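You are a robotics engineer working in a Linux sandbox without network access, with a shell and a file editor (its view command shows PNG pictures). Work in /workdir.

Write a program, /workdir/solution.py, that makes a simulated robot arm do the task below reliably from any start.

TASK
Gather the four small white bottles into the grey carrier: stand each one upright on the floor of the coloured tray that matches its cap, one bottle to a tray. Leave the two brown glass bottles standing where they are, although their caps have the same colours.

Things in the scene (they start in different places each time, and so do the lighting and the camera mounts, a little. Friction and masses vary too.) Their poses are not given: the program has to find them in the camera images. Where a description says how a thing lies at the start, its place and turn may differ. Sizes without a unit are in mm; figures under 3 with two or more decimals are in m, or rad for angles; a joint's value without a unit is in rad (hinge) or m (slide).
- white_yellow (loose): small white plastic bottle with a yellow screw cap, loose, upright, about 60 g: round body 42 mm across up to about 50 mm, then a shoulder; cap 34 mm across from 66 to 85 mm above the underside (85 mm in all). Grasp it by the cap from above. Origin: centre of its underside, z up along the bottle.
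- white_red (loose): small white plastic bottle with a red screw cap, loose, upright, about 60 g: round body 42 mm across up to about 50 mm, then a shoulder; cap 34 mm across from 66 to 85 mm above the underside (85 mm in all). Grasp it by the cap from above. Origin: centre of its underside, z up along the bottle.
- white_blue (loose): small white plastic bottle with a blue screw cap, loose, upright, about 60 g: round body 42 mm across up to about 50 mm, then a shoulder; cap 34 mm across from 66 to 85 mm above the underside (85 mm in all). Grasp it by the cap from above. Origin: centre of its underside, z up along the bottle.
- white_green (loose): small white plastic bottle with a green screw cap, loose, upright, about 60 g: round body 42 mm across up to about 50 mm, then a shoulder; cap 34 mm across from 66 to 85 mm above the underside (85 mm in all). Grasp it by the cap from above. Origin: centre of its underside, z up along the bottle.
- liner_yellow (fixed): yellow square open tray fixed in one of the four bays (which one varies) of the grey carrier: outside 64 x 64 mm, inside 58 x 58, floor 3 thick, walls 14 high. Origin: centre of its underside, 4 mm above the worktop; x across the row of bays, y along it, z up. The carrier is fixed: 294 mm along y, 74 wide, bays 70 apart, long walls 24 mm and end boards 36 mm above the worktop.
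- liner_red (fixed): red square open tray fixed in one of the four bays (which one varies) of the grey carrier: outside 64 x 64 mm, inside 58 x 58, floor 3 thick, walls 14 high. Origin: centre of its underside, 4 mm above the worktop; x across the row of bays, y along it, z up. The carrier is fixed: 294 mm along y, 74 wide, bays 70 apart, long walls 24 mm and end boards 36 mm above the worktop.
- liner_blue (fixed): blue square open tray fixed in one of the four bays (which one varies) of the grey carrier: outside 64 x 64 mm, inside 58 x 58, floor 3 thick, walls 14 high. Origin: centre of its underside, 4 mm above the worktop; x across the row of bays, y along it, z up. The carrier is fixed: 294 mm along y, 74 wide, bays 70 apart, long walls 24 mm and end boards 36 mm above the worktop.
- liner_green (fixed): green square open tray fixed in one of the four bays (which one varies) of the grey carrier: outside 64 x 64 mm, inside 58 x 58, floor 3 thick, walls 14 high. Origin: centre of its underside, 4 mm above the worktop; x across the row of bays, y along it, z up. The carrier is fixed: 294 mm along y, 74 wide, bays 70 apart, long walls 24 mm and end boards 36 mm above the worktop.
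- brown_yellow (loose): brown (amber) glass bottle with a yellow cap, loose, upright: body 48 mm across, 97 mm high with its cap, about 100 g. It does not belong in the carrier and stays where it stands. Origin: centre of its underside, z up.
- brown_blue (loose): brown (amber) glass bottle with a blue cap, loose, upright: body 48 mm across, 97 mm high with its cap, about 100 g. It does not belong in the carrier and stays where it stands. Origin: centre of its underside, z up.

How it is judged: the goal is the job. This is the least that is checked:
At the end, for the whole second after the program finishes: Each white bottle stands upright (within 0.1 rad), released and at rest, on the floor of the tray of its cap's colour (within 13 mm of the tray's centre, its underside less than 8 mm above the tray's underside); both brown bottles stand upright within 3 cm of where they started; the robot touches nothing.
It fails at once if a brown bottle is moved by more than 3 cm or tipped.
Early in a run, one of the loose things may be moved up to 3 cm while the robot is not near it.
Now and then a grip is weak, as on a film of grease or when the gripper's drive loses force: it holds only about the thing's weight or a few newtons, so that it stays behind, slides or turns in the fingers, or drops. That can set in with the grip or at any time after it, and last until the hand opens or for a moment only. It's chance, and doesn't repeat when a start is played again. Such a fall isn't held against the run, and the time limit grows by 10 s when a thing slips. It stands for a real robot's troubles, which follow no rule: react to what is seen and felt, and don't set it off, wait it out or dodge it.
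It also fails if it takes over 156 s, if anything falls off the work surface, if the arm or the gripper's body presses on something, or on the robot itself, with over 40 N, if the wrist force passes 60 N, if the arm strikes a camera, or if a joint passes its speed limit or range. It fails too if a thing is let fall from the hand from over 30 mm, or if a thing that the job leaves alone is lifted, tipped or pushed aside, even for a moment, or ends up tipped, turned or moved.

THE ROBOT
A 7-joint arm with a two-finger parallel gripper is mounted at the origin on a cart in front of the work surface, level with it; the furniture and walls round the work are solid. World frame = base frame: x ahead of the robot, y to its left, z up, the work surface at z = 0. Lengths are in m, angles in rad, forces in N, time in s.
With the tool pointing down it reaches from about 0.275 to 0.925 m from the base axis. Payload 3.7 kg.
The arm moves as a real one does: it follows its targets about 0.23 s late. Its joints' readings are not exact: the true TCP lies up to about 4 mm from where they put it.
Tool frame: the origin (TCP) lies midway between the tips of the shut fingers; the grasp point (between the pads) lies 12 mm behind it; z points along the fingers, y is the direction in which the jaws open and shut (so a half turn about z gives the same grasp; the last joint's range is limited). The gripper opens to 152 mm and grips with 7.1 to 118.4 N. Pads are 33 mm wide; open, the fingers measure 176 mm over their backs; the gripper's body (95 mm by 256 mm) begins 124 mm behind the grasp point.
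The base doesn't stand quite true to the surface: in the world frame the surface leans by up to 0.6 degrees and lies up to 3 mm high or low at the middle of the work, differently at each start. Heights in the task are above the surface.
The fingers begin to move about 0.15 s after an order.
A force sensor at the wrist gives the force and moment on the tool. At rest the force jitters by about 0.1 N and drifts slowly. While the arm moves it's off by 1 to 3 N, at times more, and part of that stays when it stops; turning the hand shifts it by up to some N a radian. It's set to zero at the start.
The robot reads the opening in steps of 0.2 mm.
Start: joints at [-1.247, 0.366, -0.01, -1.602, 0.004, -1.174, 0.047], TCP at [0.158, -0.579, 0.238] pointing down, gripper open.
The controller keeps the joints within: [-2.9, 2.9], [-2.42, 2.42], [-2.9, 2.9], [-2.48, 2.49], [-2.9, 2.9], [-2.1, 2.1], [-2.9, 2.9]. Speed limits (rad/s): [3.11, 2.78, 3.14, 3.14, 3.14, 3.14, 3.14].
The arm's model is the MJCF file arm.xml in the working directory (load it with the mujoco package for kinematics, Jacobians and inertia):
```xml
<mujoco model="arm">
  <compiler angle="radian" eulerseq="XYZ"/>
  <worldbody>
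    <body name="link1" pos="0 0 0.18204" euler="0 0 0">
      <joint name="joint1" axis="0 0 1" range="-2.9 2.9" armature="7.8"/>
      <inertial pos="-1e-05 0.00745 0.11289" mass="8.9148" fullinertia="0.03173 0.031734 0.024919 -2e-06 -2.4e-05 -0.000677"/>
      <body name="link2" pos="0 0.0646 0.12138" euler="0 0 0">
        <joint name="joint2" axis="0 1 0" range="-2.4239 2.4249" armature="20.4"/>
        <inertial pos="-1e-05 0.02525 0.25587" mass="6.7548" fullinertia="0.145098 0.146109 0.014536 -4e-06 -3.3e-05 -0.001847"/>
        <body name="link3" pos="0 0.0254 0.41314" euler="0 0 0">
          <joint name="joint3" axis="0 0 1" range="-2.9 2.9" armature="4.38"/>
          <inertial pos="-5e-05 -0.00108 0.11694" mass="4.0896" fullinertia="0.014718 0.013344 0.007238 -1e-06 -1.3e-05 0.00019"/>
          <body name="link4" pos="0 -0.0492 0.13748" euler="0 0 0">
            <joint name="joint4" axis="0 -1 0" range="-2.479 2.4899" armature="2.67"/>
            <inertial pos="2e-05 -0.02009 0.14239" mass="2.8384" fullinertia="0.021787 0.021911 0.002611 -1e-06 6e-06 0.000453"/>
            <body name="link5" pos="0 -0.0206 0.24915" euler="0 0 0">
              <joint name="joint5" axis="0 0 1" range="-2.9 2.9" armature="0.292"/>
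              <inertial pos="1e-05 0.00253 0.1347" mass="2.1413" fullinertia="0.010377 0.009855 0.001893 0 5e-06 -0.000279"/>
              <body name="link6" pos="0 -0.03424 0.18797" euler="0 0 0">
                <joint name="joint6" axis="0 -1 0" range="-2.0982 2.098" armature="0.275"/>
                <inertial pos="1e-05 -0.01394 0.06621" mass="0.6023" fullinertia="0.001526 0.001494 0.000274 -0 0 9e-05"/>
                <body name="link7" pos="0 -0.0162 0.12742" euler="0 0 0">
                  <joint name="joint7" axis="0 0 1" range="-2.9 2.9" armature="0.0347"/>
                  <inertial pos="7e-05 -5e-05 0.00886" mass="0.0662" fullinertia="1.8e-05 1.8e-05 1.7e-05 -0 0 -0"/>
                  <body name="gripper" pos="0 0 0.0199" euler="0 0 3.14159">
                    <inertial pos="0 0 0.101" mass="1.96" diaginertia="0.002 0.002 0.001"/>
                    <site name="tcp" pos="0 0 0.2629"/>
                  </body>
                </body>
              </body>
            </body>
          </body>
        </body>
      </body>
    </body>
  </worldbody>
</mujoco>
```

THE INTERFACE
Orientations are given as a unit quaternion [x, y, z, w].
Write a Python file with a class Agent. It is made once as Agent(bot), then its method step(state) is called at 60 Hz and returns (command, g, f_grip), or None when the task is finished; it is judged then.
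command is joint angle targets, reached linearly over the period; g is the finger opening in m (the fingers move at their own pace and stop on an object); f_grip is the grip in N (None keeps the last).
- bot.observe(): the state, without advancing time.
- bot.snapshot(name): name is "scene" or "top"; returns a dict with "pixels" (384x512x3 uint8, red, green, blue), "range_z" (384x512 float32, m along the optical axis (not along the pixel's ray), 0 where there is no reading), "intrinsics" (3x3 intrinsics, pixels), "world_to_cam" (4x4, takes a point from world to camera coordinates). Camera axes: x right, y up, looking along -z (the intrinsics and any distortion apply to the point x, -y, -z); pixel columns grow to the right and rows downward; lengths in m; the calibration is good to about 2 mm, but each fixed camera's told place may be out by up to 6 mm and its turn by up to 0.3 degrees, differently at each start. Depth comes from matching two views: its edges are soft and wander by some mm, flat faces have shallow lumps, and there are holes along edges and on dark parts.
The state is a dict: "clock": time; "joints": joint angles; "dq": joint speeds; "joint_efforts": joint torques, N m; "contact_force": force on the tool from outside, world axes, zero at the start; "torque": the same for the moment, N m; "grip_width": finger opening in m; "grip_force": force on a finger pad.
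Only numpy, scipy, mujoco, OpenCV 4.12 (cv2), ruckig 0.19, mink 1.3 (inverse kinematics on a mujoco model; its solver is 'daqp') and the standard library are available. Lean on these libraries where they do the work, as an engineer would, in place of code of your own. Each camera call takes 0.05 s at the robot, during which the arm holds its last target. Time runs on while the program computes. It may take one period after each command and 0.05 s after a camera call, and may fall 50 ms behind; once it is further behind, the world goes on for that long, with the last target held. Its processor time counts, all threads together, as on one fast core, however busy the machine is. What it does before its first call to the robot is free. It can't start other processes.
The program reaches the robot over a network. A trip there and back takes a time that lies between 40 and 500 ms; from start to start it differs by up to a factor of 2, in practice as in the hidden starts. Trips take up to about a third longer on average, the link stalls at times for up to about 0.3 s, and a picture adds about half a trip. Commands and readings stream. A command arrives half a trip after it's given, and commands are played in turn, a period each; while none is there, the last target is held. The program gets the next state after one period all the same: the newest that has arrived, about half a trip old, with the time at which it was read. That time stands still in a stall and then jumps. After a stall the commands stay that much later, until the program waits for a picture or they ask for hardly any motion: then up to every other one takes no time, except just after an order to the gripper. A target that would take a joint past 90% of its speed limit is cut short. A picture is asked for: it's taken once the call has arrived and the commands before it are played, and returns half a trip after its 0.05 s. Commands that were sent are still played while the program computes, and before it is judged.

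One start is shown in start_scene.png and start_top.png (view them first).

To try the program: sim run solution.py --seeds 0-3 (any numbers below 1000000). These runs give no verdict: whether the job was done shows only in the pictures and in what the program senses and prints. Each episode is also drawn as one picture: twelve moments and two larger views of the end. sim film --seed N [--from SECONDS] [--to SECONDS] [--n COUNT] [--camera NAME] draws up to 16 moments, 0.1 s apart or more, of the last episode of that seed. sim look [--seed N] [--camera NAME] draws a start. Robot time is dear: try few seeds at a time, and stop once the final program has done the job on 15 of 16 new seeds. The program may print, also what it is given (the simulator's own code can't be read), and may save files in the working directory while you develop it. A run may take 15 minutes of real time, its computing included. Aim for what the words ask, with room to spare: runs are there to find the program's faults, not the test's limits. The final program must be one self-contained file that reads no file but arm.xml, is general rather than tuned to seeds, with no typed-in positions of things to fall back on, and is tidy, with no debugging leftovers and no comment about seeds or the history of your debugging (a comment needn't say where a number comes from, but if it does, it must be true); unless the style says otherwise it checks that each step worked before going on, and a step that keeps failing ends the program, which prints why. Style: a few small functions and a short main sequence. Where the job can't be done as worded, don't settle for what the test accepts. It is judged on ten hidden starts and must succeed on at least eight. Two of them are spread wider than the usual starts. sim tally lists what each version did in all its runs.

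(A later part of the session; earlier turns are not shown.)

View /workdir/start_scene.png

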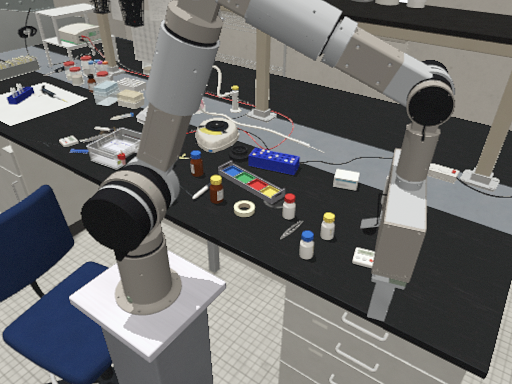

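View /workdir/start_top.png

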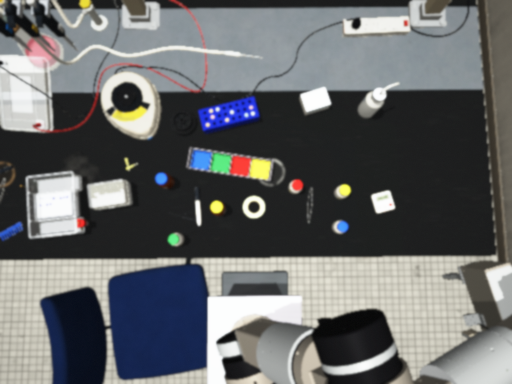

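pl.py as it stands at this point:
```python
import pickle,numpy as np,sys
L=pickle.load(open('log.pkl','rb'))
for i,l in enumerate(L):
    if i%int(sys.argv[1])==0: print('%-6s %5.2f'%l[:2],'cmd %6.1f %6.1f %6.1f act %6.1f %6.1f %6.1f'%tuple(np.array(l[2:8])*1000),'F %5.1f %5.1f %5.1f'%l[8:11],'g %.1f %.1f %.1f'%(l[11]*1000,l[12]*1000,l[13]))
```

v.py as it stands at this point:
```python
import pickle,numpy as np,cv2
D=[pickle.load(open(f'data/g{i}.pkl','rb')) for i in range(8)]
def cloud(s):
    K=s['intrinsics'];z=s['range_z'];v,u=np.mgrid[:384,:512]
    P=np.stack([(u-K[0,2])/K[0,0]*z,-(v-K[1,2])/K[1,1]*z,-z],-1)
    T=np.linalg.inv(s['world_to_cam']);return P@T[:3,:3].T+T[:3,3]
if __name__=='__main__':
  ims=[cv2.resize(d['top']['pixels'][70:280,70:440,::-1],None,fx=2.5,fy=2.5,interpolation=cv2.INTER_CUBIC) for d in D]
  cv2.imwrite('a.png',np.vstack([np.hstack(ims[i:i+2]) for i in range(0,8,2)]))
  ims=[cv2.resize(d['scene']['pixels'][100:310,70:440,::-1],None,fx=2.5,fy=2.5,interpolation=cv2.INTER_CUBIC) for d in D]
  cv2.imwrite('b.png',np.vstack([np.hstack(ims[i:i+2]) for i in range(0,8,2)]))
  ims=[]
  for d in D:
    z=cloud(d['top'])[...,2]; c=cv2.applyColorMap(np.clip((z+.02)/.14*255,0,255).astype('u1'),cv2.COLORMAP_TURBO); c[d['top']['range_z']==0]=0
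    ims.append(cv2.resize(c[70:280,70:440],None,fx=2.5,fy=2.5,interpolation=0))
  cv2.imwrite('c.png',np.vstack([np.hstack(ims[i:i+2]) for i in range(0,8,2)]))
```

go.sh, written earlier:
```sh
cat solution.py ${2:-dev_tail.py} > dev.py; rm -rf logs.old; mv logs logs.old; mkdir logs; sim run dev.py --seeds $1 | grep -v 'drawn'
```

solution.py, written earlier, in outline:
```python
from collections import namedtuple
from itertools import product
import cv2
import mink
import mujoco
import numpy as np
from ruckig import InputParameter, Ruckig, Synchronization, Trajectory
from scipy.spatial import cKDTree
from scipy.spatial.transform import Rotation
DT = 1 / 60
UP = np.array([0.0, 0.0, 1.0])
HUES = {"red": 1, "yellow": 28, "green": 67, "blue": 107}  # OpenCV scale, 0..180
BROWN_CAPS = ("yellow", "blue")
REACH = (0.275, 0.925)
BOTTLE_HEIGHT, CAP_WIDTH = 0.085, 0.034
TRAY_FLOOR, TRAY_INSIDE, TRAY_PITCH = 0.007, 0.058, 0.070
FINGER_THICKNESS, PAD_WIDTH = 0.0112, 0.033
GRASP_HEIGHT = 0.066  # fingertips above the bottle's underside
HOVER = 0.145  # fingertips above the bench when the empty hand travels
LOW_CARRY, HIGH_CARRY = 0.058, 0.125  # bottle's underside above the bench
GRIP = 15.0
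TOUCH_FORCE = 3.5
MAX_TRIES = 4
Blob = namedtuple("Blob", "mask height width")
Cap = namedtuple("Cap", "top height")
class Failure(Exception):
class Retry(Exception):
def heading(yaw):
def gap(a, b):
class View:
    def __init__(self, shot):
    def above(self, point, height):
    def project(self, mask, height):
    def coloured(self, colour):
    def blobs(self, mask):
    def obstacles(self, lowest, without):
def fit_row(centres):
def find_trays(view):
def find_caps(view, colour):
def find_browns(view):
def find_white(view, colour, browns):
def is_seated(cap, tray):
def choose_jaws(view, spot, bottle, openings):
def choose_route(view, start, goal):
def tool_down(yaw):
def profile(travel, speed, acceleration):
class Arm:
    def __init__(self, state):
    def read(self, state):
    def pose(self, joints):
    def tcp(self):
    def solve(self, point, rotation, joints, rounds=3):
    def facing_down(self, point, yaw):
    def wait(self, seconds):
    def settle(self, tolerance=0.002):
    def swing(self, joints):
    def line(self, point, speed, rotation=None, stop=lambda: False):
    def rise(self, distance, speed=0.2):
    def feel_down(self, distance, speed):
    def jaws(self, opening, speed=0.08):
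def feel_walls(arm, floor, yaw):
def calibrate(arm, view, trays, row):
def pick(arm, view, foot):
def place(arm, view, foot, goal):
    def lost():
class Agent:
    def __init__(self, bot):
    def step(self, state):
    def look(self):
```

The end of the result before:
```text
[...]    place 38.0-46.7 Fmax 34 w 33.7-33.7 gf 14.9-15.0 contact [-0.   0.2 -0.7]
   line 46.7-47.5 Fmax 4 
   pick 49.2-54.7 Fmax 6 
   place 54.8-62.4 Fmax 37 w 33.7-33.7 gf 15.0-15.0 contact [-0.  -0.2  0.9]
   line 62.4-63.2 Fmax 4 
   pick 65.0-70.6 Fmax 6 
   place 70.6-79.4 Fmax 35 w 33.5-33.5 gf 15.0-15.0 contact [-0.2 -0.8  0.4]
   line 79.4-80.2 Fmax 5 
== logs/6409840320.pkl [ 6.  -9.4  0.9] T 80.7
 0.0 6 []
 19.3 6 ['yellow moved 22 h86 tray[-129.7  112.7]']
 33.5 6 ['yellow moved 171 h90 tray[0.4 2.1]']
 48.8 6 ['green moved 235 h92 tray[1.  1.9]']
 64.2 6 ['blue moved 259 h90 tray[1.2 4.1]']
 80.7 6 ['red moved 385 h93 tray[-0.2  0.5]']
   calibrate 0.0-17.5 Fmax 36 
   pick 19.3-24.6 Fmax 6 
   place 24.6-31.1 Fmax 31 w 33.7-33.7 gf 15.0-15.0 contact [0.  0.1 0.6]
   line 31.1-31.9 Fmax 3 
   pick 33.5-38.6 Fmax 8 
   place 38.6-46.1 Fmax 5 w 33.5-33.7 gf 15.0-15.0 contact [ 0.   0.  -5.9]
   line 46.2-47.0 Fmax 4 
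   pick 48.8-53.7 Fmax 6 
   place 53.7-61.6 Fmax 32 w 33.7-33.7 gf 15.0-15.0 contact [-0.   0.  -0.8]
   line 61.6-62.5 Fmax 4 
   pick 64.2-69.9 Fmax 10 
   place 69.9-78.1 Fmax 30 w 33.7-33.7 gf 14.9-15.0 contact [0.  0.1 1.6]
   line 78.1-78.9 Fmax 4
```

```bash
cd /workdir; cat > pl.py <<'E'
import pickle,numpy as np,sys
L=pickle.load(open(sys.argv[1],'rb'))[0];a,b,n=map(float,sys.argv[2:5])
for i,l in enumerate(L):
    if i%n==0 and a<l[1]<b: print('%-16s %5.2f'%l[:2],'cmd %6.1f %6.1f %6.1f act %6.1f %6.1f %6.1f'%tuple(np.array(l[2:8])*1000),'F %5.1f %5.1f %5.1f'%l[8:11],'g %.1f %.1f %.1f'%(l[11]*1000,l[12]*1000,l[13]))
E
python pl.py logs/6409840320.pkl 36.5 47 10; python pl.py logs/6409840320.pkl 60 62.6 5; ls -t pics | head -5
```

```bash
cd /workdir; cp pics/$(ls -t pics | grep '^film.*_1.png' | head -1) a.png
```

View /workdir/a.png

```text
pick.line        36.54 cmd  515.6  -91.6   75.9 act  517.4  -91.9  132.9 F   0.4   2.3   1.1 g 100.0 100.0 0.0
pick.line        36.72 cmd  515.6  -91.6   65.3 act  516.2  -91.6  110.8 F   0.9   1.4   0.2 g 100.0 100.0 0.0
pick.settle      36.89 cmd  515.6  -91.6   64.9 act  515.7  -91.5   88.8 F  -0.2   1.0   0.1 g 100.0 100.0 0.0
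pick.settle      37.04 cmd  515.6  -91.6   64.9 act  515.2  -91.5   73.5 F   0.2   0.8  -0.5 g 100.0 100.0 0.0
pick.jaws        37.22 cmd  515.6  -91.6   64.9 act  515.3  -91.5   66.5 F   0.7   1.1  -0.4 g 98.7 100.0 0.0
pick.jaws        37.37 cmd  515.6  -91.6   64.9 act  515.8  -91.6   65.8 F   0.7   1.8   0.2 g 85.6 100.0 0.0
pick.jaws        37.56 cmd  515.6  -91.6   64.9 act  515.8  -91.6   65.4 F   0.7   1.6   0.2 g 72.5 100.0 0.0
pick.jaws        37.72 cmd  515.6  -91.6   64.9 act  515.7  -91.6   65.1 F   0.8   1.6  -0.1 g 59.3 91.3 0.0
pick.jaws        37.87 cmd  515.6  -91.6   64.9 act  515.6  -91.6   65.0 F   0.5   1.3  -0.1 g 46.2 80.8 0.0
pick.jaws        38.04 cmd  515.6  -91.6   64.9 act  515.6  -91.6   64.9 F   0.5   1.4   0.0 g 33.1 66.9 0.0
pick.jaws        38.23 cmd  515.6  -91.6   64.9 act  515.6  -91.6   64.9 F   0.9   1.6  -0.0 g 20.0 53.3 0.0
pick.jaws        38.38 cmd  515.6  -91.6   64.9 act  515.6  -91.6   64.9 F   0.7   1.5   0.1 g 20.0 40.7 0.0
pick.jaws        38.54 cmd  515.6  -91.6   64.9 act  515.6  -91.6   64.9 F   1.0   1.7  -0.6 g 20.0 33.7 15.0
place.line       38.73 cmd  515.6  -91.6   67.1 act  515.6  -91.6   64.9 F   0.6   1.9   0.9 g 20.0 33.7 15.0
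place.line       38.88 cmd  515.6  -91.6   84.8 act  515.6  -91.6   64.9 F   0.8   1.9   0.9 g 20.0 33.7 15.0
place.line       39.03 cmd  515.6  -91.6  110.5 act  515.6  -91.6   64.9 F   0.7   2.0   0.8 g 20.0 33.7 15.0
place.line       39.20 cmd  515.6  -91.6  122.4 act  512.6  -91.2   65.4 F   0.8   1.5  -2.0 g 20.0 33.7 15.0
place.line       39.38 cmd  515.9  -91.1  122.9 act  510.8  -90.9   86.1 F  -0.2   2.3  -1.2 g 20.0 33.7 15.0
place.line       39.54 cmd  523.1  -81.3  122.9 act  515.4  -91.6  110.3 F   0.7   1.5   0.9 g 20.0 33.7 15.0
place.line       39.73 cmd  540.5  -57.5  122.8 act  515.9  -91.5  120.8 F   0.2   0.8  -0.3 g 20.0 33.7 15.0
place.line       39.85 cmd  560.2  -30.5  122.7 act  517.8  -88.6  122.6 F  -1.1   0.4  -0.9 g 20.0 33.7 15.0
place.line       40.05 cmd  579.8   -3.6  122.6 act  532.0  -71.8  127.3 F   0.2  -0.4  -0.0 g 20.0 33.7 15.0
place.line       40.22 cmd  599.5   23.3  122.5 act  543.3  -54.3  124.4 F  -0.2   2.4  -1.2 g 20.0 33.7 15.0
place.line       40.38 cmd  619.2   50.2  122.4 act  557.7  -34.7  123.3 F   0.8   0.7  -0.1 g 20.0 33.7 15.0
place.line       40.54 cmd  638.5   76.6  122.3 act  576.5   -9.1  122.8 F  -0.1   1.1  -1.8 g 20.0 33.7 15.0
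place.line       40.73 cmd  650.6   93.3  122.2 act  597.8   20.3  122.5 F   0.5   0.6  -1.8 g 20.0 33.7 15.0
place.line       40.89 cmd  652.7   96.2  122.2 act  617.4   47.2  122.4 F  -0.1   3.0  -1.0 g 20.0 33.7 15.0
place.settle     41.06 cmd  652.7   96.2  122.2 act  635.9   72.9  122.0 F   1.3   3.8   0.1 g 20.0 33.7 15.0
place.settle     41.20 cmd  652.7   96.2  122.2 act  646.4   88.0  121.5 F   1.4   2.2  -0.8 g 20.0 33.7 15.0
place.line       41.38 cmd  652.7   96.2  120.7 act  651.1   94.6  121.9 F   0.4   1.7   0.3 g 20.0 33.7 15.0
place.line       41.46 cmd  652.7   96.2  106.6 act  651.9   95.2  122.3 F   0.0   1.5   0.4 g 20.0 33.7 15.0
place.line       41.72 cmd  652.7   96.2   92.7 act  652.6   95.7  122.3 F  -0.1   1.7  -0.4 g 20.0 33.7 15.0
place.feel_down  41.89 cmd  652.7   96.2   91.3 act  652.1   95.8  120.6 F  -0.6   1.3   0.5 g 20.0 33.7 15.0
place.feel_down  42.06 cmd  652.7   96.2   91.3 act  657.0   96.9  111.1 F   1.0   1.3   1.1 g 20.0 33.7 15.0
place.feel_down  42.23 cmd  652.7   96.2   91.3 act  653.6   96.4   96.6 F  -0.1   1.3  -0.9 g 20.0 33.7 15.0
place.feel_down  42.38 cmd  652.7   96.2   90.9 act  653.0   96.2   92.5 F   0.6   2.0  -0.4 g 20.0 33.7 15.0
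place.feel_down  42.55 cmd  652.7   96.2   89.2 act  653.1   96.3   91.9 F   0.6   2.0  -0.6 g 20.0 33.7 15.0
place.feel_down  42.72 cmd  652.7   96.2   87.6 act  653.0   96.3   91.7 F   0.4   1.9  -0.5 g 20.0 33.7 15.0
place.feel_down  42.88 cmd  652.7   96.2   85.9 act  653.0   96.3   91.0 F   0.2   1.5  -0.8 g 20.0 33.7 15.0
place.feel_down  43.06 cmd  652.7   96.2   84.2 act  652.6   96.2   88.7 F   0.2   1.4  -0.5 g 20.0 33.7 15.0
place.feel_down  43.23 cmd  652.7   96.2   82.6 act  652.7   96.2   87.1 F  -0.3   2.1  -0.7 g 20.0 33.7 15.0
place.feel_down  43.38 cmd  652.7   96.2   80.9 act  652.7   96.2   85.6 F   0.2   1.6  -0.3 g 20.0 33.7 15.0
place.feel_down  43.54 cmd  652.7   96.2   79.2 act  652.7   96.2   84.1 F   0.3   1.8  -0.7 g 20.0 33.7 15.0
place.feel_down  43.73 cmd  652.7   96.2   77.6 act  652.7   96.2   82.2 F   0.5   1.3  -0.8 g 20.0 33.7 15.0
place.feel_down  43.87 cmd  652.7   96.2   75.9 act  652.7   96.2   80.8 F   0.6   1.4  -0.3 g 20.0 33.7 15.0
place.feel_down  44.03 cmd  652.7   96.2   74.2 act  652.7   96.2   79.2 F   0.2   1.6  -0.2 g 20.0 33.7 15.0
place.feel_down  44.23 cmd  652.7   96.2   72.6 act  652.7   96.2   77.2 F   0.1   1.6  -0.4 g 20.0 33.7 15.0
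place.feel_down  44.35 cmd  652.7   96.2   70.9 act  652.7   96.2   76.0 F   0.3   1.8  -0.7 g 20.0 33.7 15.0
place.feel_down  44.55 cmd  652.7   96.2   69.2 act  652.7   96.2   74.0 F   0.7   1.5  -0.7 g 20.0 33.7 15.0
place.feel_down  44.72 cmd  652.7   96.2   67.6 act  652.7   96.2   72.3 F   0.2   1.6  -1.2 g 20.0 33.7 15.0
place.feel_down  44.88 cmd  652.7   96.2   65.9 act  652.8   96.2   70.7 F   0.7   1.4   1.8 g 20.0 33.7 15.0
place.feel_down  45.06 cmd  652.7   96.2   64.2 act  652.9   96.3   69.1 F   0.5   1.5   1.4 g 20.0 33.7 15.0
place.feel_down  45.22 cmd  652.7   96.2   62.6 act  652.8   96.2   67.4 F   0.2   1.5   1.7 g 20.0 33.7 15.0
place.feel_down  45.36 cmd  652.7   96.2   61.3 act  652.7   96.2   65.9 F   0.8   2.0   1.8 g 20.0 33.5 15.0
place.jaws       45.54 cmd  652.7   96.2   61.3 act  652.7   96.2   64.1 F   0.7   1.6   1.4 g 44.1 33.5 15.0
place.jaws       45.72 cmd  652.7   96.2   61.3 act  652.7   96.2   62.4 F   0.4   1.1   1.4 g 57.4 33.5 15.0
place.jaws       45.88 cmd  652.7   96.2   61.3 act  652.6   96.2   61.4 F   0.2   1.2   0.0 g 60.0 38.2 0.0
place.jaws       46.05 cmd  652.7   96.2   61.3 act  652.6   96.2   61.3 F   0.1   1.7   0.5 g 60.0 51.0 0.0
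line             46.22 cmd  652.7   96.2   61.9 act  652.6   96.2   61.3 F   0.0   1.7   0.2 g 60.0 59.5 0.0
line             46.38 cmd  652.7   96.2   74.1 act  652.6   96.2   61.3 F   0.0   1.5   0.2 g 60.0 59.9 0.0
line             46.52 cmd  652.7   96.2  103.5 act  652.7   96.2   61.3 F   0.1   1.5   0.3 g 60.0 59.9 0.0
line             46.70 cmd  652.7   96.2  132.1 act  652.6   96.2   61.3 F   1.5   1.5  -0.1 g 60.0 59.9 0.0
line             46.88 cmd  652.7   96.2  142.9 act  646.0   95.0   71.7 F  -0.6   2.1  -1.9 g 60.0 59.9 0.0
place.feel_down  60.04 cmd  680.0  -41.2   72.0 act  680.0  -41.1   77.5 F   0.1   0.2  -0.7 g 20.0 33.7 15.0
place.feel_down  60.15 cmd  680.0  -41.2   71.2 act  680.0  -41.1   76.4 F   0.0   0.4  -0.8 g 20.0 33.7 15.0
place.feel_down  60.21 cmd  680.0  -41.2   70.4 act  680.0  -41.1   75.9 F   0.1   0.1  -0.6 g 20.0 33.7 15.0
place.feel_down  60.33 cmd  680.0  -41.2   69.5 act  680.0  -41.1   74.7 F   0.6   0.1  -0.7 g 20.0 33.7 15.0
place.feel_down  60.39 cmd  680.0  -41.2   68.7 act  680.0  -41.1   74.0 F   0.5   0.1  -0.6 g 20.0 33.7 15.0
place.feel_down  60.49 cmd  680.0  -41.2   67.9 act  680.0  -41.1   73.0 F   0.1  -0.3  -0.5 g 20.0 33.7 15.0
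place.feel_down  60.58 cmd  680.0  -41.2   67.0 act  680.0  -41.1   72.1 F   0.1   0.2  -0.6 g 20.0 33.7 15.0
place.feel_down  60.67 cmd  680.0  -41.2   66.2 act  680.0  -41.1   71.3 F   0.5   0.8  -0.5 g 20.0 33.7 15.0
place.feel_down  60.75 cmd  680.0  -41.2   65.4 act  680.0  -41.1   70.4 F   0.1   0.6  -0.2 g 20.0 33.7 15.0
place.jaws       60.83 cmd  680.0  -41.2   64.7 act  680.0  -41.1   69.6 F  -0.3   1.0   4.8 g 33.7 33.7 15.0
place.jaws       60.90 cmd  680.0  -41.2   64.7 act  680.0  -41.2   69.5 F  -1.8   1.0  14.5 g 40.3 33.7 15.0
place.jaws       61.00 cmd  680.0  -41.2   64.7 act  680.1  -41.2   69.5 F  -3.4   0.4  20.9 g 46.9 33.7 15.0
place.jaws       61.08 cmd  680.0  -41.2   64.7 act  680.2  -41.3   69.4 F  -4.4  -0.3  25.1 g 53.4 33.7 15.0
place.jaws       61.16 cmd  680.0  -41.2   64.7 act  680.2  -41.3   69.2 F  -6.1  -1.4  29.0 g 60.0 33.7 15.0
place.jaws       61.23 cmd  680.0  -41.2   64.7 act  680.6  -41.3   68.9 F  -6.3  -0.8  31.1 g 60.0 33.7 15.0
place.jaws       61.33 cmd  680.0  -41.2   64.7 act  681.3  -41.1   67.4 F   1.3   0.8   0.5 g 60.0 35.6 0.0
place.jaws       61.42 cmd  680.0  -41.2   64.7 act  680.2  -41.1   65.2 F  -0.0   0.8  -0.1 g 60.0 42.0 0.0
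place.jaws       61.50 cmd  680.0  -41.2   64.7 act  679.8  -41.1   64.5 F   0.1  -0.2   0.2 g 60.0 48.3 0.0
place.jaws       61.58 cmd  680.0  -41.2   64.7 act  679.8  -41.2   64.4 F   0.4  -0.1   0.5 g 60.0 55.0 0.0
line             61.64 cmd  680.0  -41.2   64.7 act  679.8  -41.1   64.4 F   0.2   0.4   0.3 g 60.0 58.5 0.0
line             61.74 cmd  680.0  -41.2   65.6 act  679.8  -41.1   64.4 F   0.2   0.1   0.3 g 60.0 59.8 0.0
line             61.83 cmd  680.0  -41.2   70.3 act  679.8  -41.1   64.4 F   0.4   0.3   0.5 g 60.0 59.9 0.0
line             61.91 cmd  680.0  -41.2   79.7 act  679.8  -41.1   64.4 F   0.3   0.2   0.5 g 60.0 59.9 0.0
line             62.00 cmd  680.0  -41.2   93.7 act  679.8  -41.1   64.4 F   0.3   0.4   0.5 g 60.0 59.9 0.0
line             62.08 cmd  680.0  -41.2  109.7 act  679.8  -41.1   64.4 F   0.2   0.2   0.6 g 60.0 59.9 0.0
line             62.15 cmd  680.0  -41.2  124.4 act  679.8  -41.1   64.4 F   0.2   0.3   0.5 g 60.0 59.9 0.0
line             62.23 cmd  680.0  -41.2  135.0 act  679.8  -41.1   64.4 F   0.4   0.3   0.6 g 60.0 59.9 0.0
line             62.33 cmd  680.0  -41.2  140.8 act  676.7  -41.0   64.9 F   0.3   0.7  -1.6 g 60.0 59.9 0.0
line             62.42 cmd  680.0  -41.2  142.4 act  673.3  -40.9   72.6 F  -0.8   0.5  -3.2 g 60.0 59.9 0.0
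look.swing       62.49 cmd  680.0  -41.2  142.4 act  675.4  -41.0   86.0 F   0.2   0.6  -2.1 g 60.0 59.9 0.0
look.swing       62.56 cmd  679.4  -44.8  142.9 act  677.7  -41.1  100.0 F   1.0   0.0   0.7 g 60.0 59.9 0.0
film_15_3.png
film_15_2.png
film_15_1.png
film_15_0.png
part_0_1.png
```

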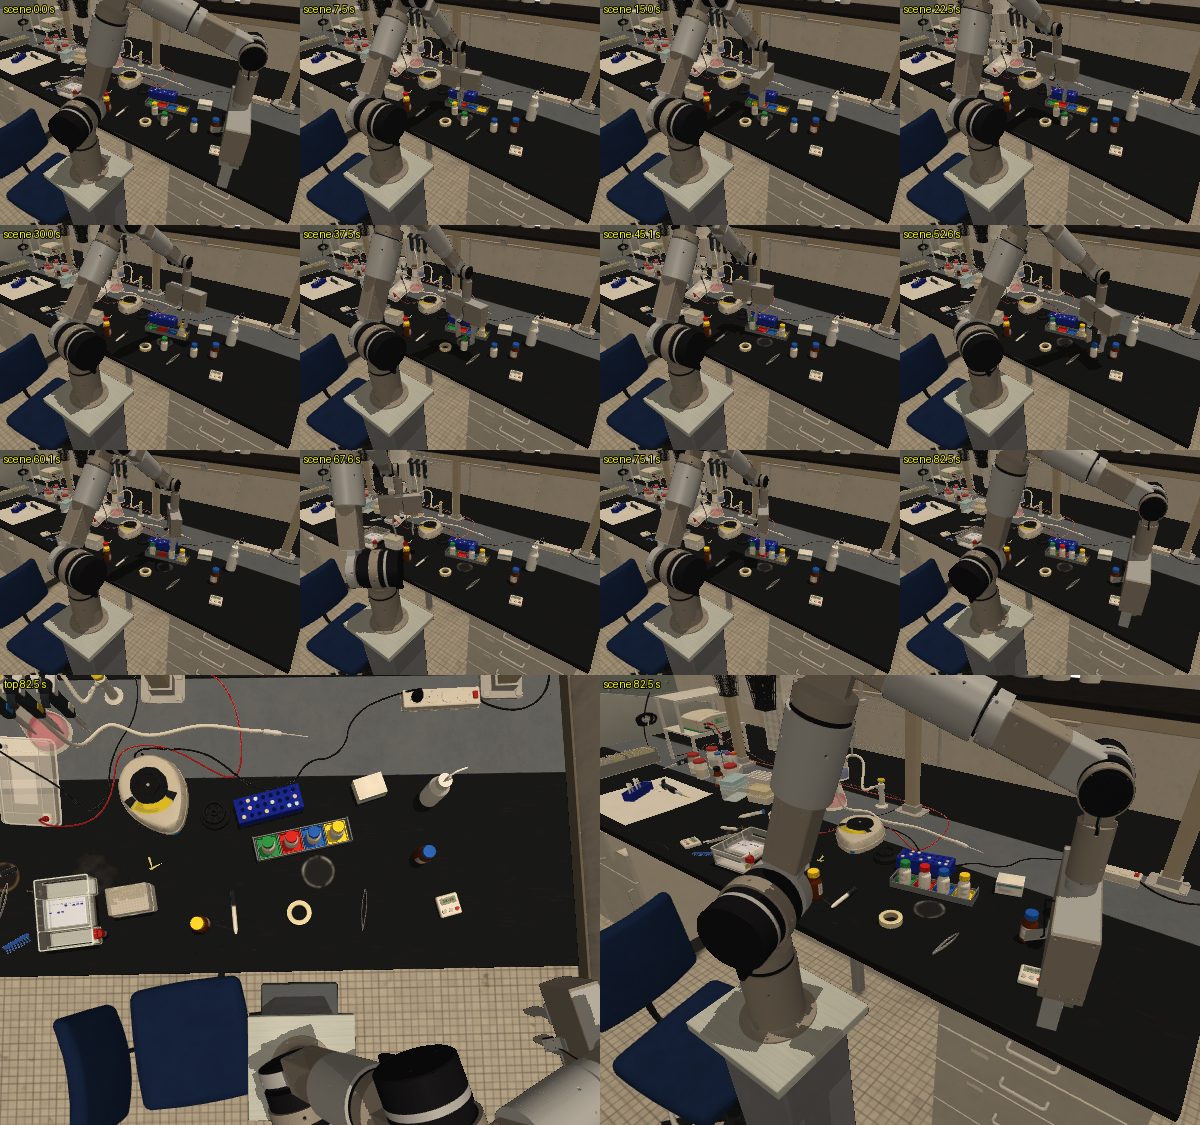

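```bash
cd /workdir; cat dev_tail.py > drop_tail.py; cat >> drop_tail.py <<'E'
def _run(self):
    arm=self.arm;view=yield from self.look();trays,row=find_trays(view);browns=find_browns(view)
    rng=np.random.default_rng(int(abs(row)*1e6))
    yield from arm.wait(6)
    view=yield from self.look()
    for i,c in enumerate(HUES):
        cap=find_white(view,c,browns)
        if cap is None: continue
        foot=view.above(cap.top,0)
        try: yield from pick(arm,view,foot)
        except Retry as r: print(r)
        goal=trays[c]+(heading(rng.uniform(0,6.3))*rng.uniform(.012,.03) if i>=2 else 0)
        route=[p+UP*GRASP_HEIGHT for p in choose_route(view,foot,goal)]
        R=arm.pose(arm.joints)[1]
        for k,p in enumerate(route):
            def st():
                if i<2 and k>0 and gap(arm.pose(arm.joints)[0],goal)<(.11,.14)[i]: arm.opening=.06
                return False
            yield from arm.line(p,.2,Rotation.from_rotvec(heading(rng.uniform(0,6.3))*.35)*R if i==1 and k==0 else None,st)
        yield from arm.wait(.3);arm.opening=.06;yield from arm.wait(.6)
        yield from arm.rise(.05)
        view=yield from self.look();self.bot.snapshot('scene')
Agent.run=_run
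E
sh go.sh 10-13 drop_tail.py; rm -rf drops; cp -r logs drops; cat > vd.py <<'E'
import pickle,glob,cv2,numpy as np,sys
rows=[]
for fn in sorted(glob.glob(sys.argv[1]+'/*')):
    L,sh,o=pickle.load(open(fn,'rb'))
    t=[r for _,n,r in sh if n=='top'][-1];s=[r for _,n,r in sh if n=='scene'][-1]
    rows.append(cv2.resize(np.hstack([t['pixels'][115:255,130:380],s['pixels'][125:265,160:360]])[...,::-1],None,fx=3.6,fy=3.6,interpolation=cv2.INTER_CUBIC))
cv2.imwrite('a.png',np.vstack(rows))
E
python vd.py drops
```

View /workdir/a.png

```text
seed 10: ran (53.68 s)
  peaks (forces smoothed over 0.04 s; joint_speed as a share of its limit): {'wrist_N': 7.7, 'joint_speed': 0.42}
  printed:
    logs/6627002027.pkl offset [0. 0. 0.]
seed 11: ran (54.24 s)
  peaks (forces smoothed over 0.04 s; joint_speed as a share of its limit): {'wrist_N': 4.41, 'joint_speed': 0.42}
  printed:
    logs/6691214477.pkl offset [0. 0. 0.]
seed 12: ran (53.83 s)
  peaks (forces smoothed over 0.04 s; joint_speed as a share of its limit): {'wrist_N': 13.78, 'joint_speed': 0.42}
  printed:
    logs/6673008369.pkl offset [0. 0. 0.]
seed 13: ran (54.53 s)
  peaks (forces smoothed over 0.04 s; joint_speed as a share of its limit): {'wrist_N': 4.0, 'joint_speed': 0.42}
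  printed:
    logs/6635564580.pkl offset [0. 0. 0.]
4 run
```

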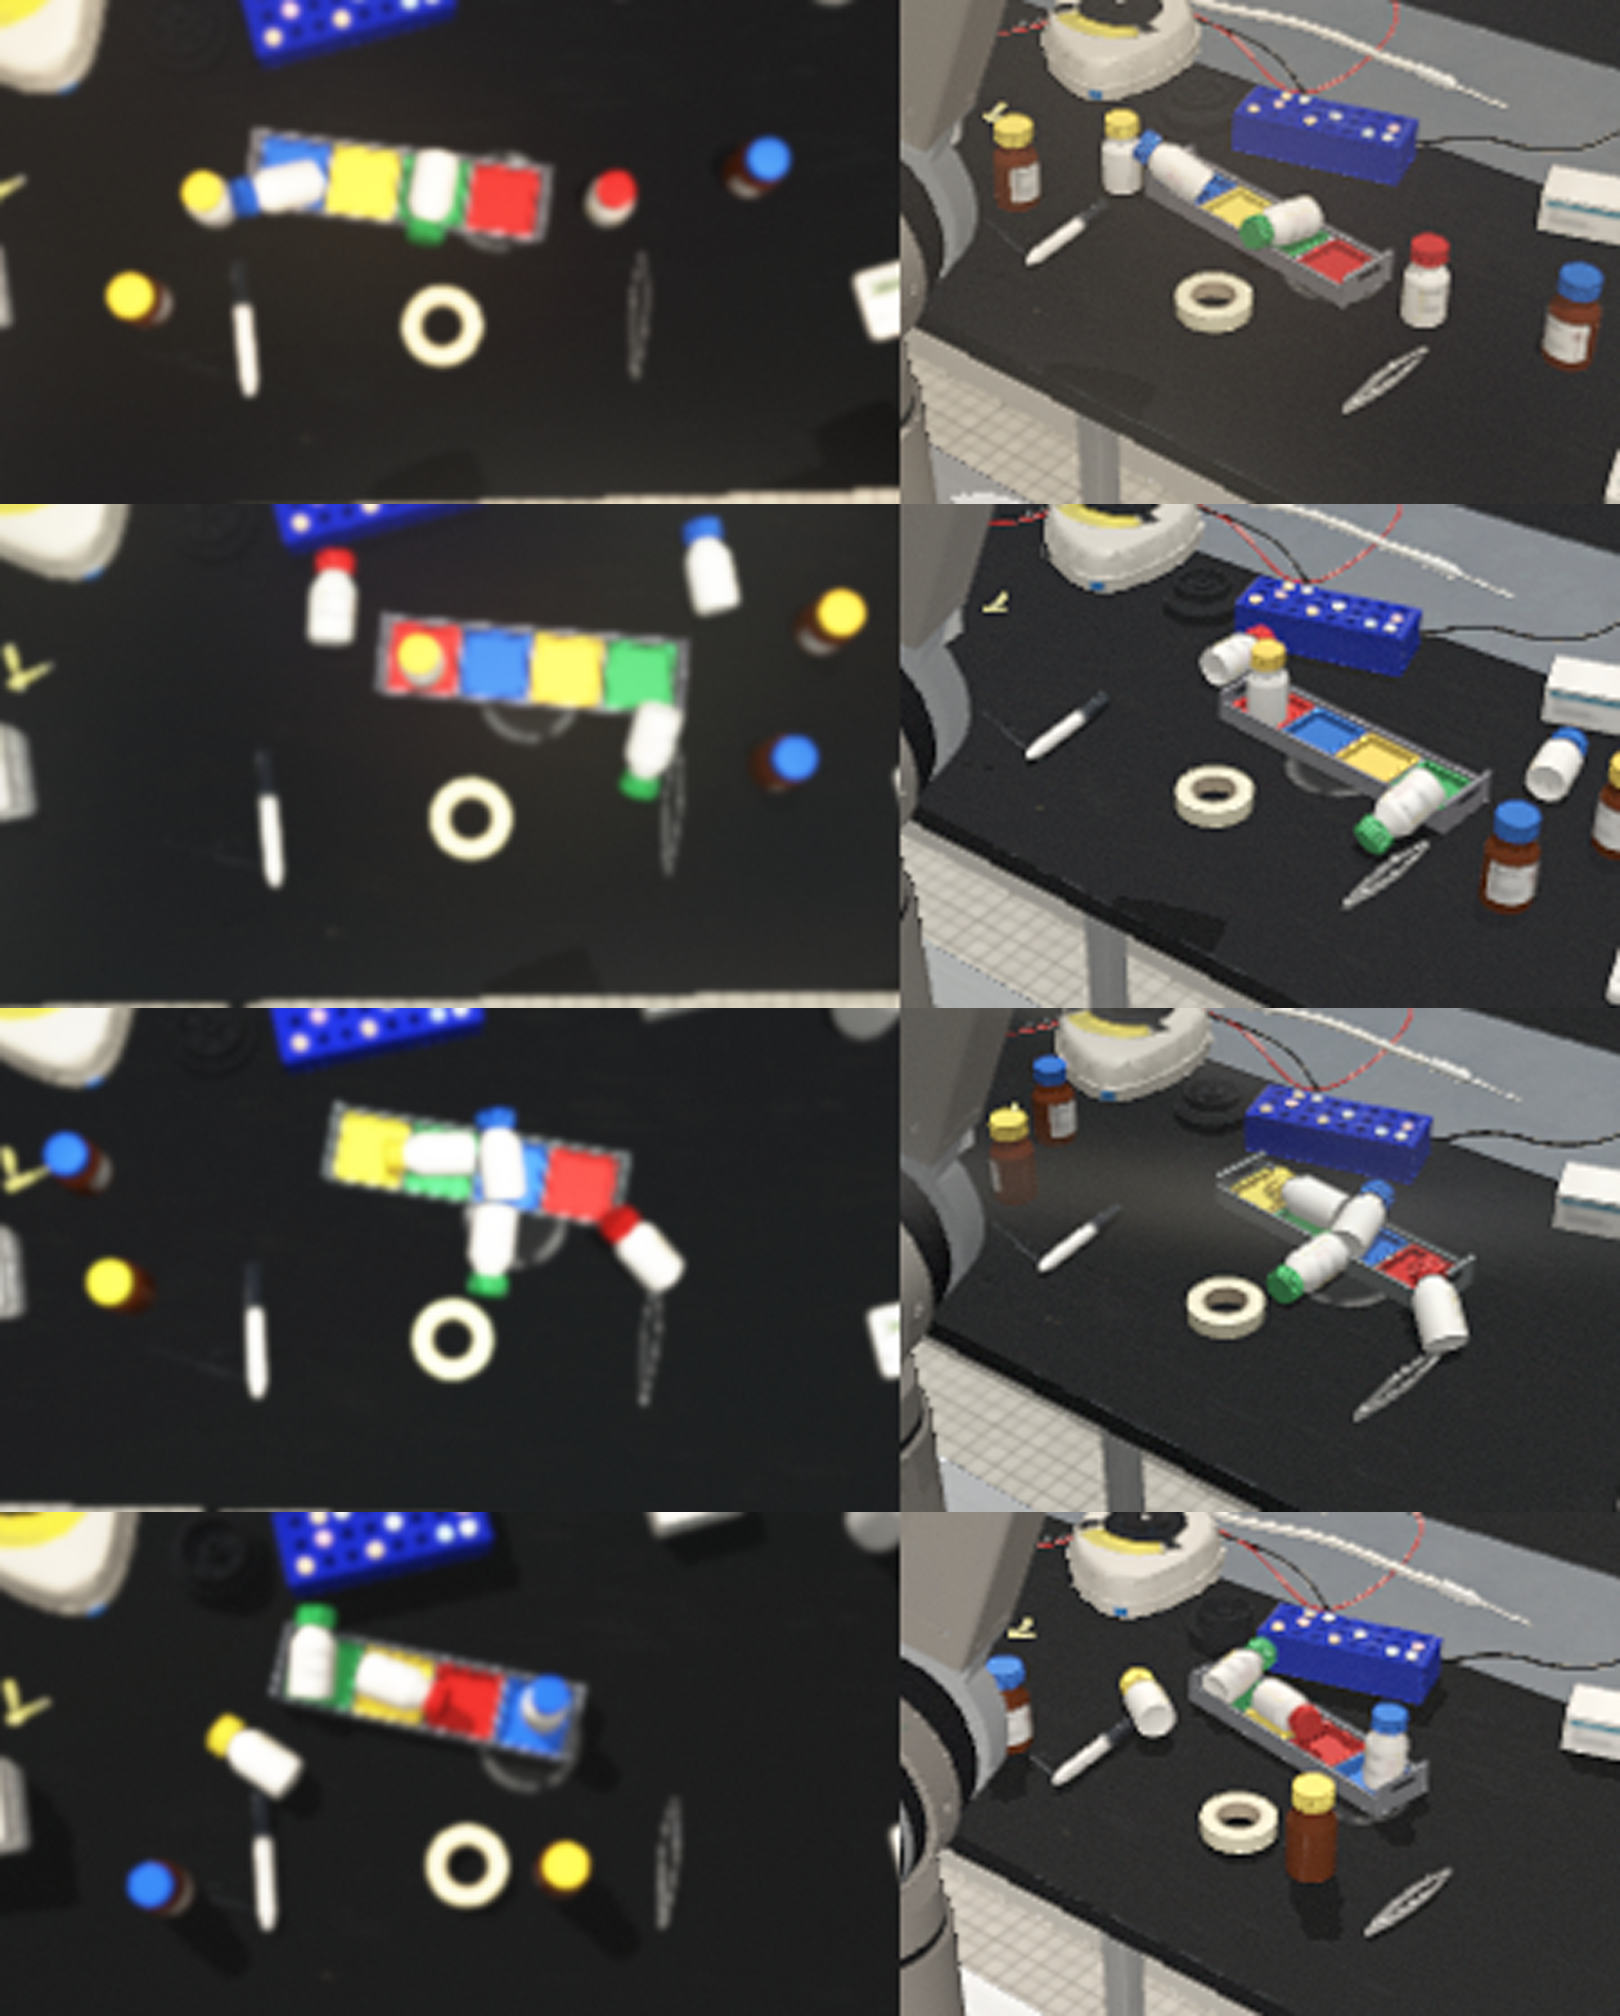

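```bash
cd /workdir; cat > p4.py <<'E'
from v import *
import solution as S,glob
np.set_printoptions(precision=2,suppress=True,linewidth=160)
A=S.Arm(D[0]['st']);p,R=A.pose(D[0]['st']['joints']);im=np.zeros((900,1600,3),'u1')
for d in D[:3]:
  for cam,col in(('top',(0,255,0)),('scene',(255,255,255))):
    P=cloud(d[cam])[d[cam]['range_z']>0];Q=R.inv().apply(P-p);Q=Q[(abs(Q[:,:2]).max(1)<.19)&(Q[:,2]>-.42)&(Q[:,2]<.02)]
    for k in (0,1): im[(850+Q[:,2]*2000).astype(int),(400+800*k+Q[:,k]*2000).astype(int)]=col
im=cv2.dilate(im,np.ones((2,2)));im[50::100]=90;im[:,::100]=90;cv2.imwrite('a.png',im)
def fallen(view,colour):
    white=(view.hsv[...,1]<60)&(view.hsv[...,2]>150)&(view.height>.025)
    def core(b,r):
        c=view.project(b.mask,b.height-r/2).mean(0);h=view.height[b.mask]
        h=np.nanmedian(h[np.argsort(S.gap(view.project(b.mask,b.height-r/2),c))[:12]])
        return view.above(view.project(b.mask,h-r*.7).mean(0),h-r)
    for cap in view.blobs(view.coloured(colour)&(view.height>.024)):
        if cap.width<.045 and cap.height<.075:
            for b in view.blobs(white):
                if .035<b.width<.075:
                    c,m=core(cap,.017),core(b,.021)
                    if S.gap(c,m)<.06: print('  ',colour,'cap w,h %.0f %.0f body %.0f %.0f'%(cap.width*1e3,cap.height*1e3,b.width*1e3,b.height*1e3),m*1e3,'len %.0f pitch %.0f'%(np.linalg.norm(c-m)*1e3,np.degrees(np.arctan2((c-m)[2],S.gap(c,m)))))
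for fn in sorted(glob.glob('drops/*')):
    sh=[(t,S.View(r)) for t,n,r in pickle.load(open(fn,'rb'))[1] if n=='top'];V=sh[-1][1];T,_=S.find_trays(sh[0][1]);print(fn)
    for c in S.HUES:
        fallen(V,c)
        for k in S.find_caps(V,c):
            if S.gap(k.top,T[c])<.04: print('  standing',c,k.height,(k.top-T[c])*1e3)
        print('     ',c,[[round(1e3*min(S.gap(k.top,j.top) for j in S.find_caps(sh[0][1],c))) for k in S.find_caps(v,c)] for t,v in sh[1:3]])
E
python p4.py
```

View /workdir/a.png

```text
drops/6627002027.pkl
      red [[1], [285]]
      yellow [[1, 1], [0, 0]]
   green cap w,h 29 55 body 56 51 [593.81   9.11  24.32] len 48 pitch 13
      green [[0], [17]]
   blue cap w,h 31 75 body 55 62 [595.29 149.77  33.14] len 48 pitch 30
      blue [[0, 0], [0, 0]]
drops/6635564580.pkl
   red cap w,h 25 38 body 47 40 [670.96 134.88  21.9 ] len 42 pitch 1
      red [[1], []]
      yellow [[0, 0], [0, 0]]
   green cap w,h 24 37 body 57 58 [ 530.24 -171.48   37.78] len 48 pitch -23
      green [[0], [26]]
   blue cap w,h 23 35 body 51 40 [ 689.99 -233.51   20.72] len 48 pitch -3
      blue [[0, 0], [0, 0]]
drops/6673008369.pkl
   red cap w,h 35 69 body 52 59 [ 539.26 -183.49   36.79] len 46 pitch 23
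      red [[0], []]
      yellow [[1, 0], [0, 0]]
      green [[0], [1]]
      blue [[0, 0], [0, 0]]
drops/6691214477.pkl
   red cap w,h 29 51 body 54 50 [621.58  73.51  29.42] len 48 pitch 7
      red [[0], []]
   yellow cap w,h 23 35 body 53 43 [544.65 196.5   22.54] len 46 pitch -6
      yellow [[0, 0], [22, 0]]
   green cap w,h 27 58 body 57 52 [637.85 149.92  31.99] len 45 pitch 13
      green [[0], [0]]
  standing blue 0.09110346301123869 [ 8.96 -7.17 83.93]
      blue [[0, 0], [0, 0]]
```

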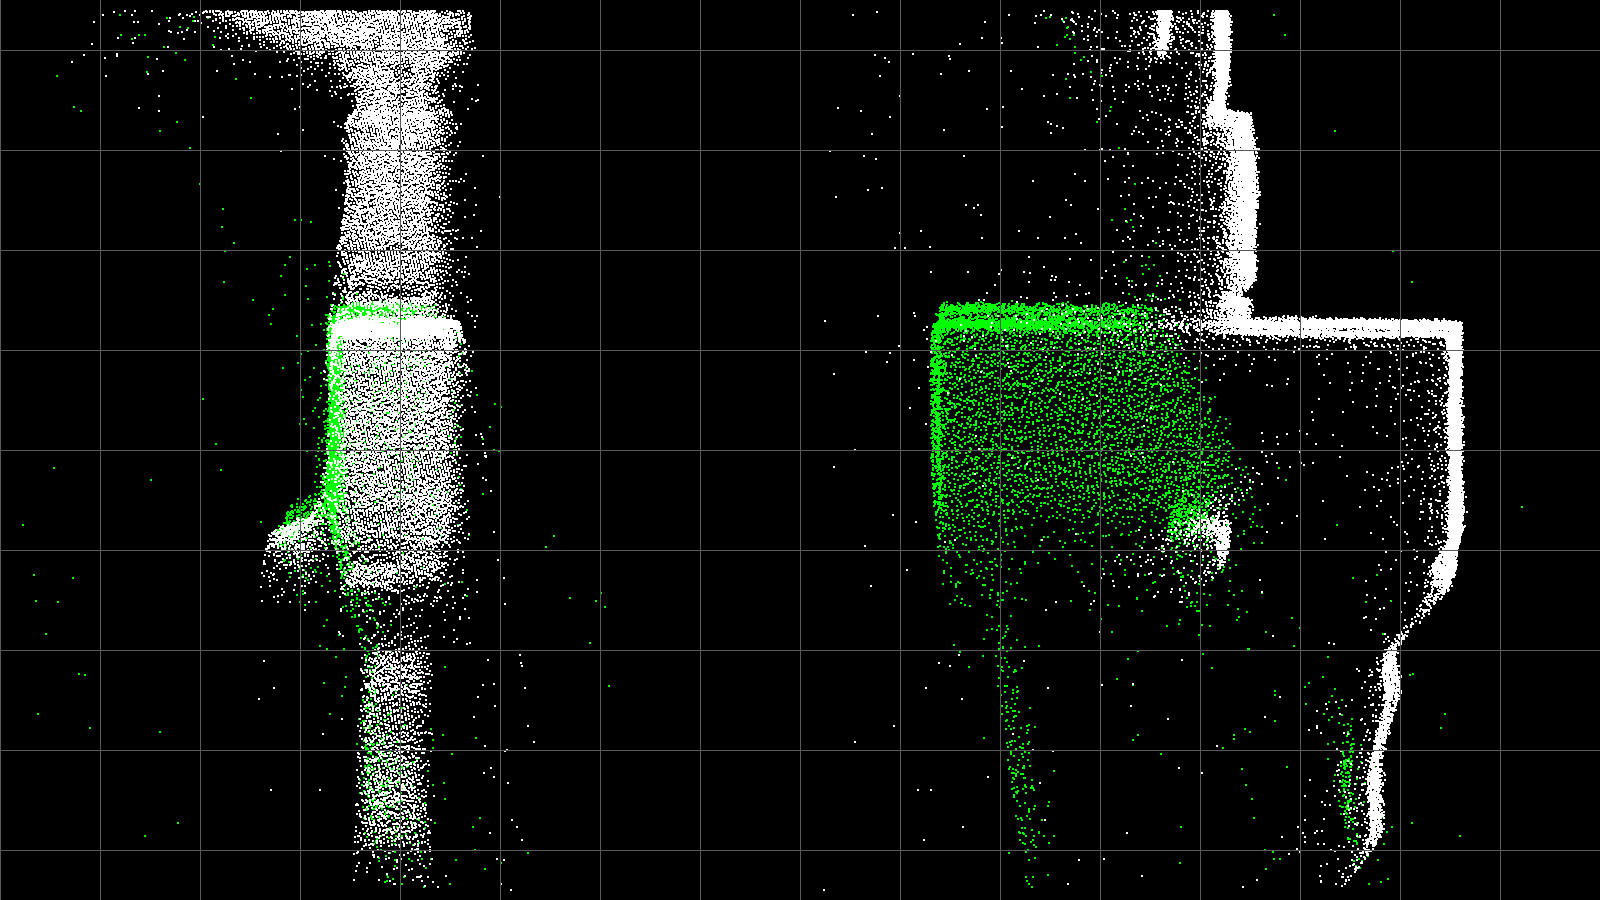

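```bash
cd /workdir; cat solution.py > t.py; cat >> t.py <<'E'
def _run(self):
    prev=None;self.arm.opening=0.
    for i in range(26):
        v=View(self.bot.snapshot('top'));cur=[k.top for c in HUES for k in find_caps(v,c)]
        if prev:
            m=max(min(gap(a,b) for b in prev) for a in cur)
            if m>.004: print('moved',round(m*1000),'by',self.arm.state['clock']);return
        prev=cur;yield from self.arm.wait(.7)
    print('nothing by',self.arm.state['clock'])
Agent.run=_run
E
sim run t.py --seeds 0-2 | grep -v 'drawn\|peaks'
```

```text
seed 0: ran (26.76 s)
  printed:
    nothing by 25.2917
seed 1: ran (28.87 s)
  printed:
    nothing by 27.3833
seed 2: ran (27.93 s)
  printed:
    nothing by 26.3083
3 run
```

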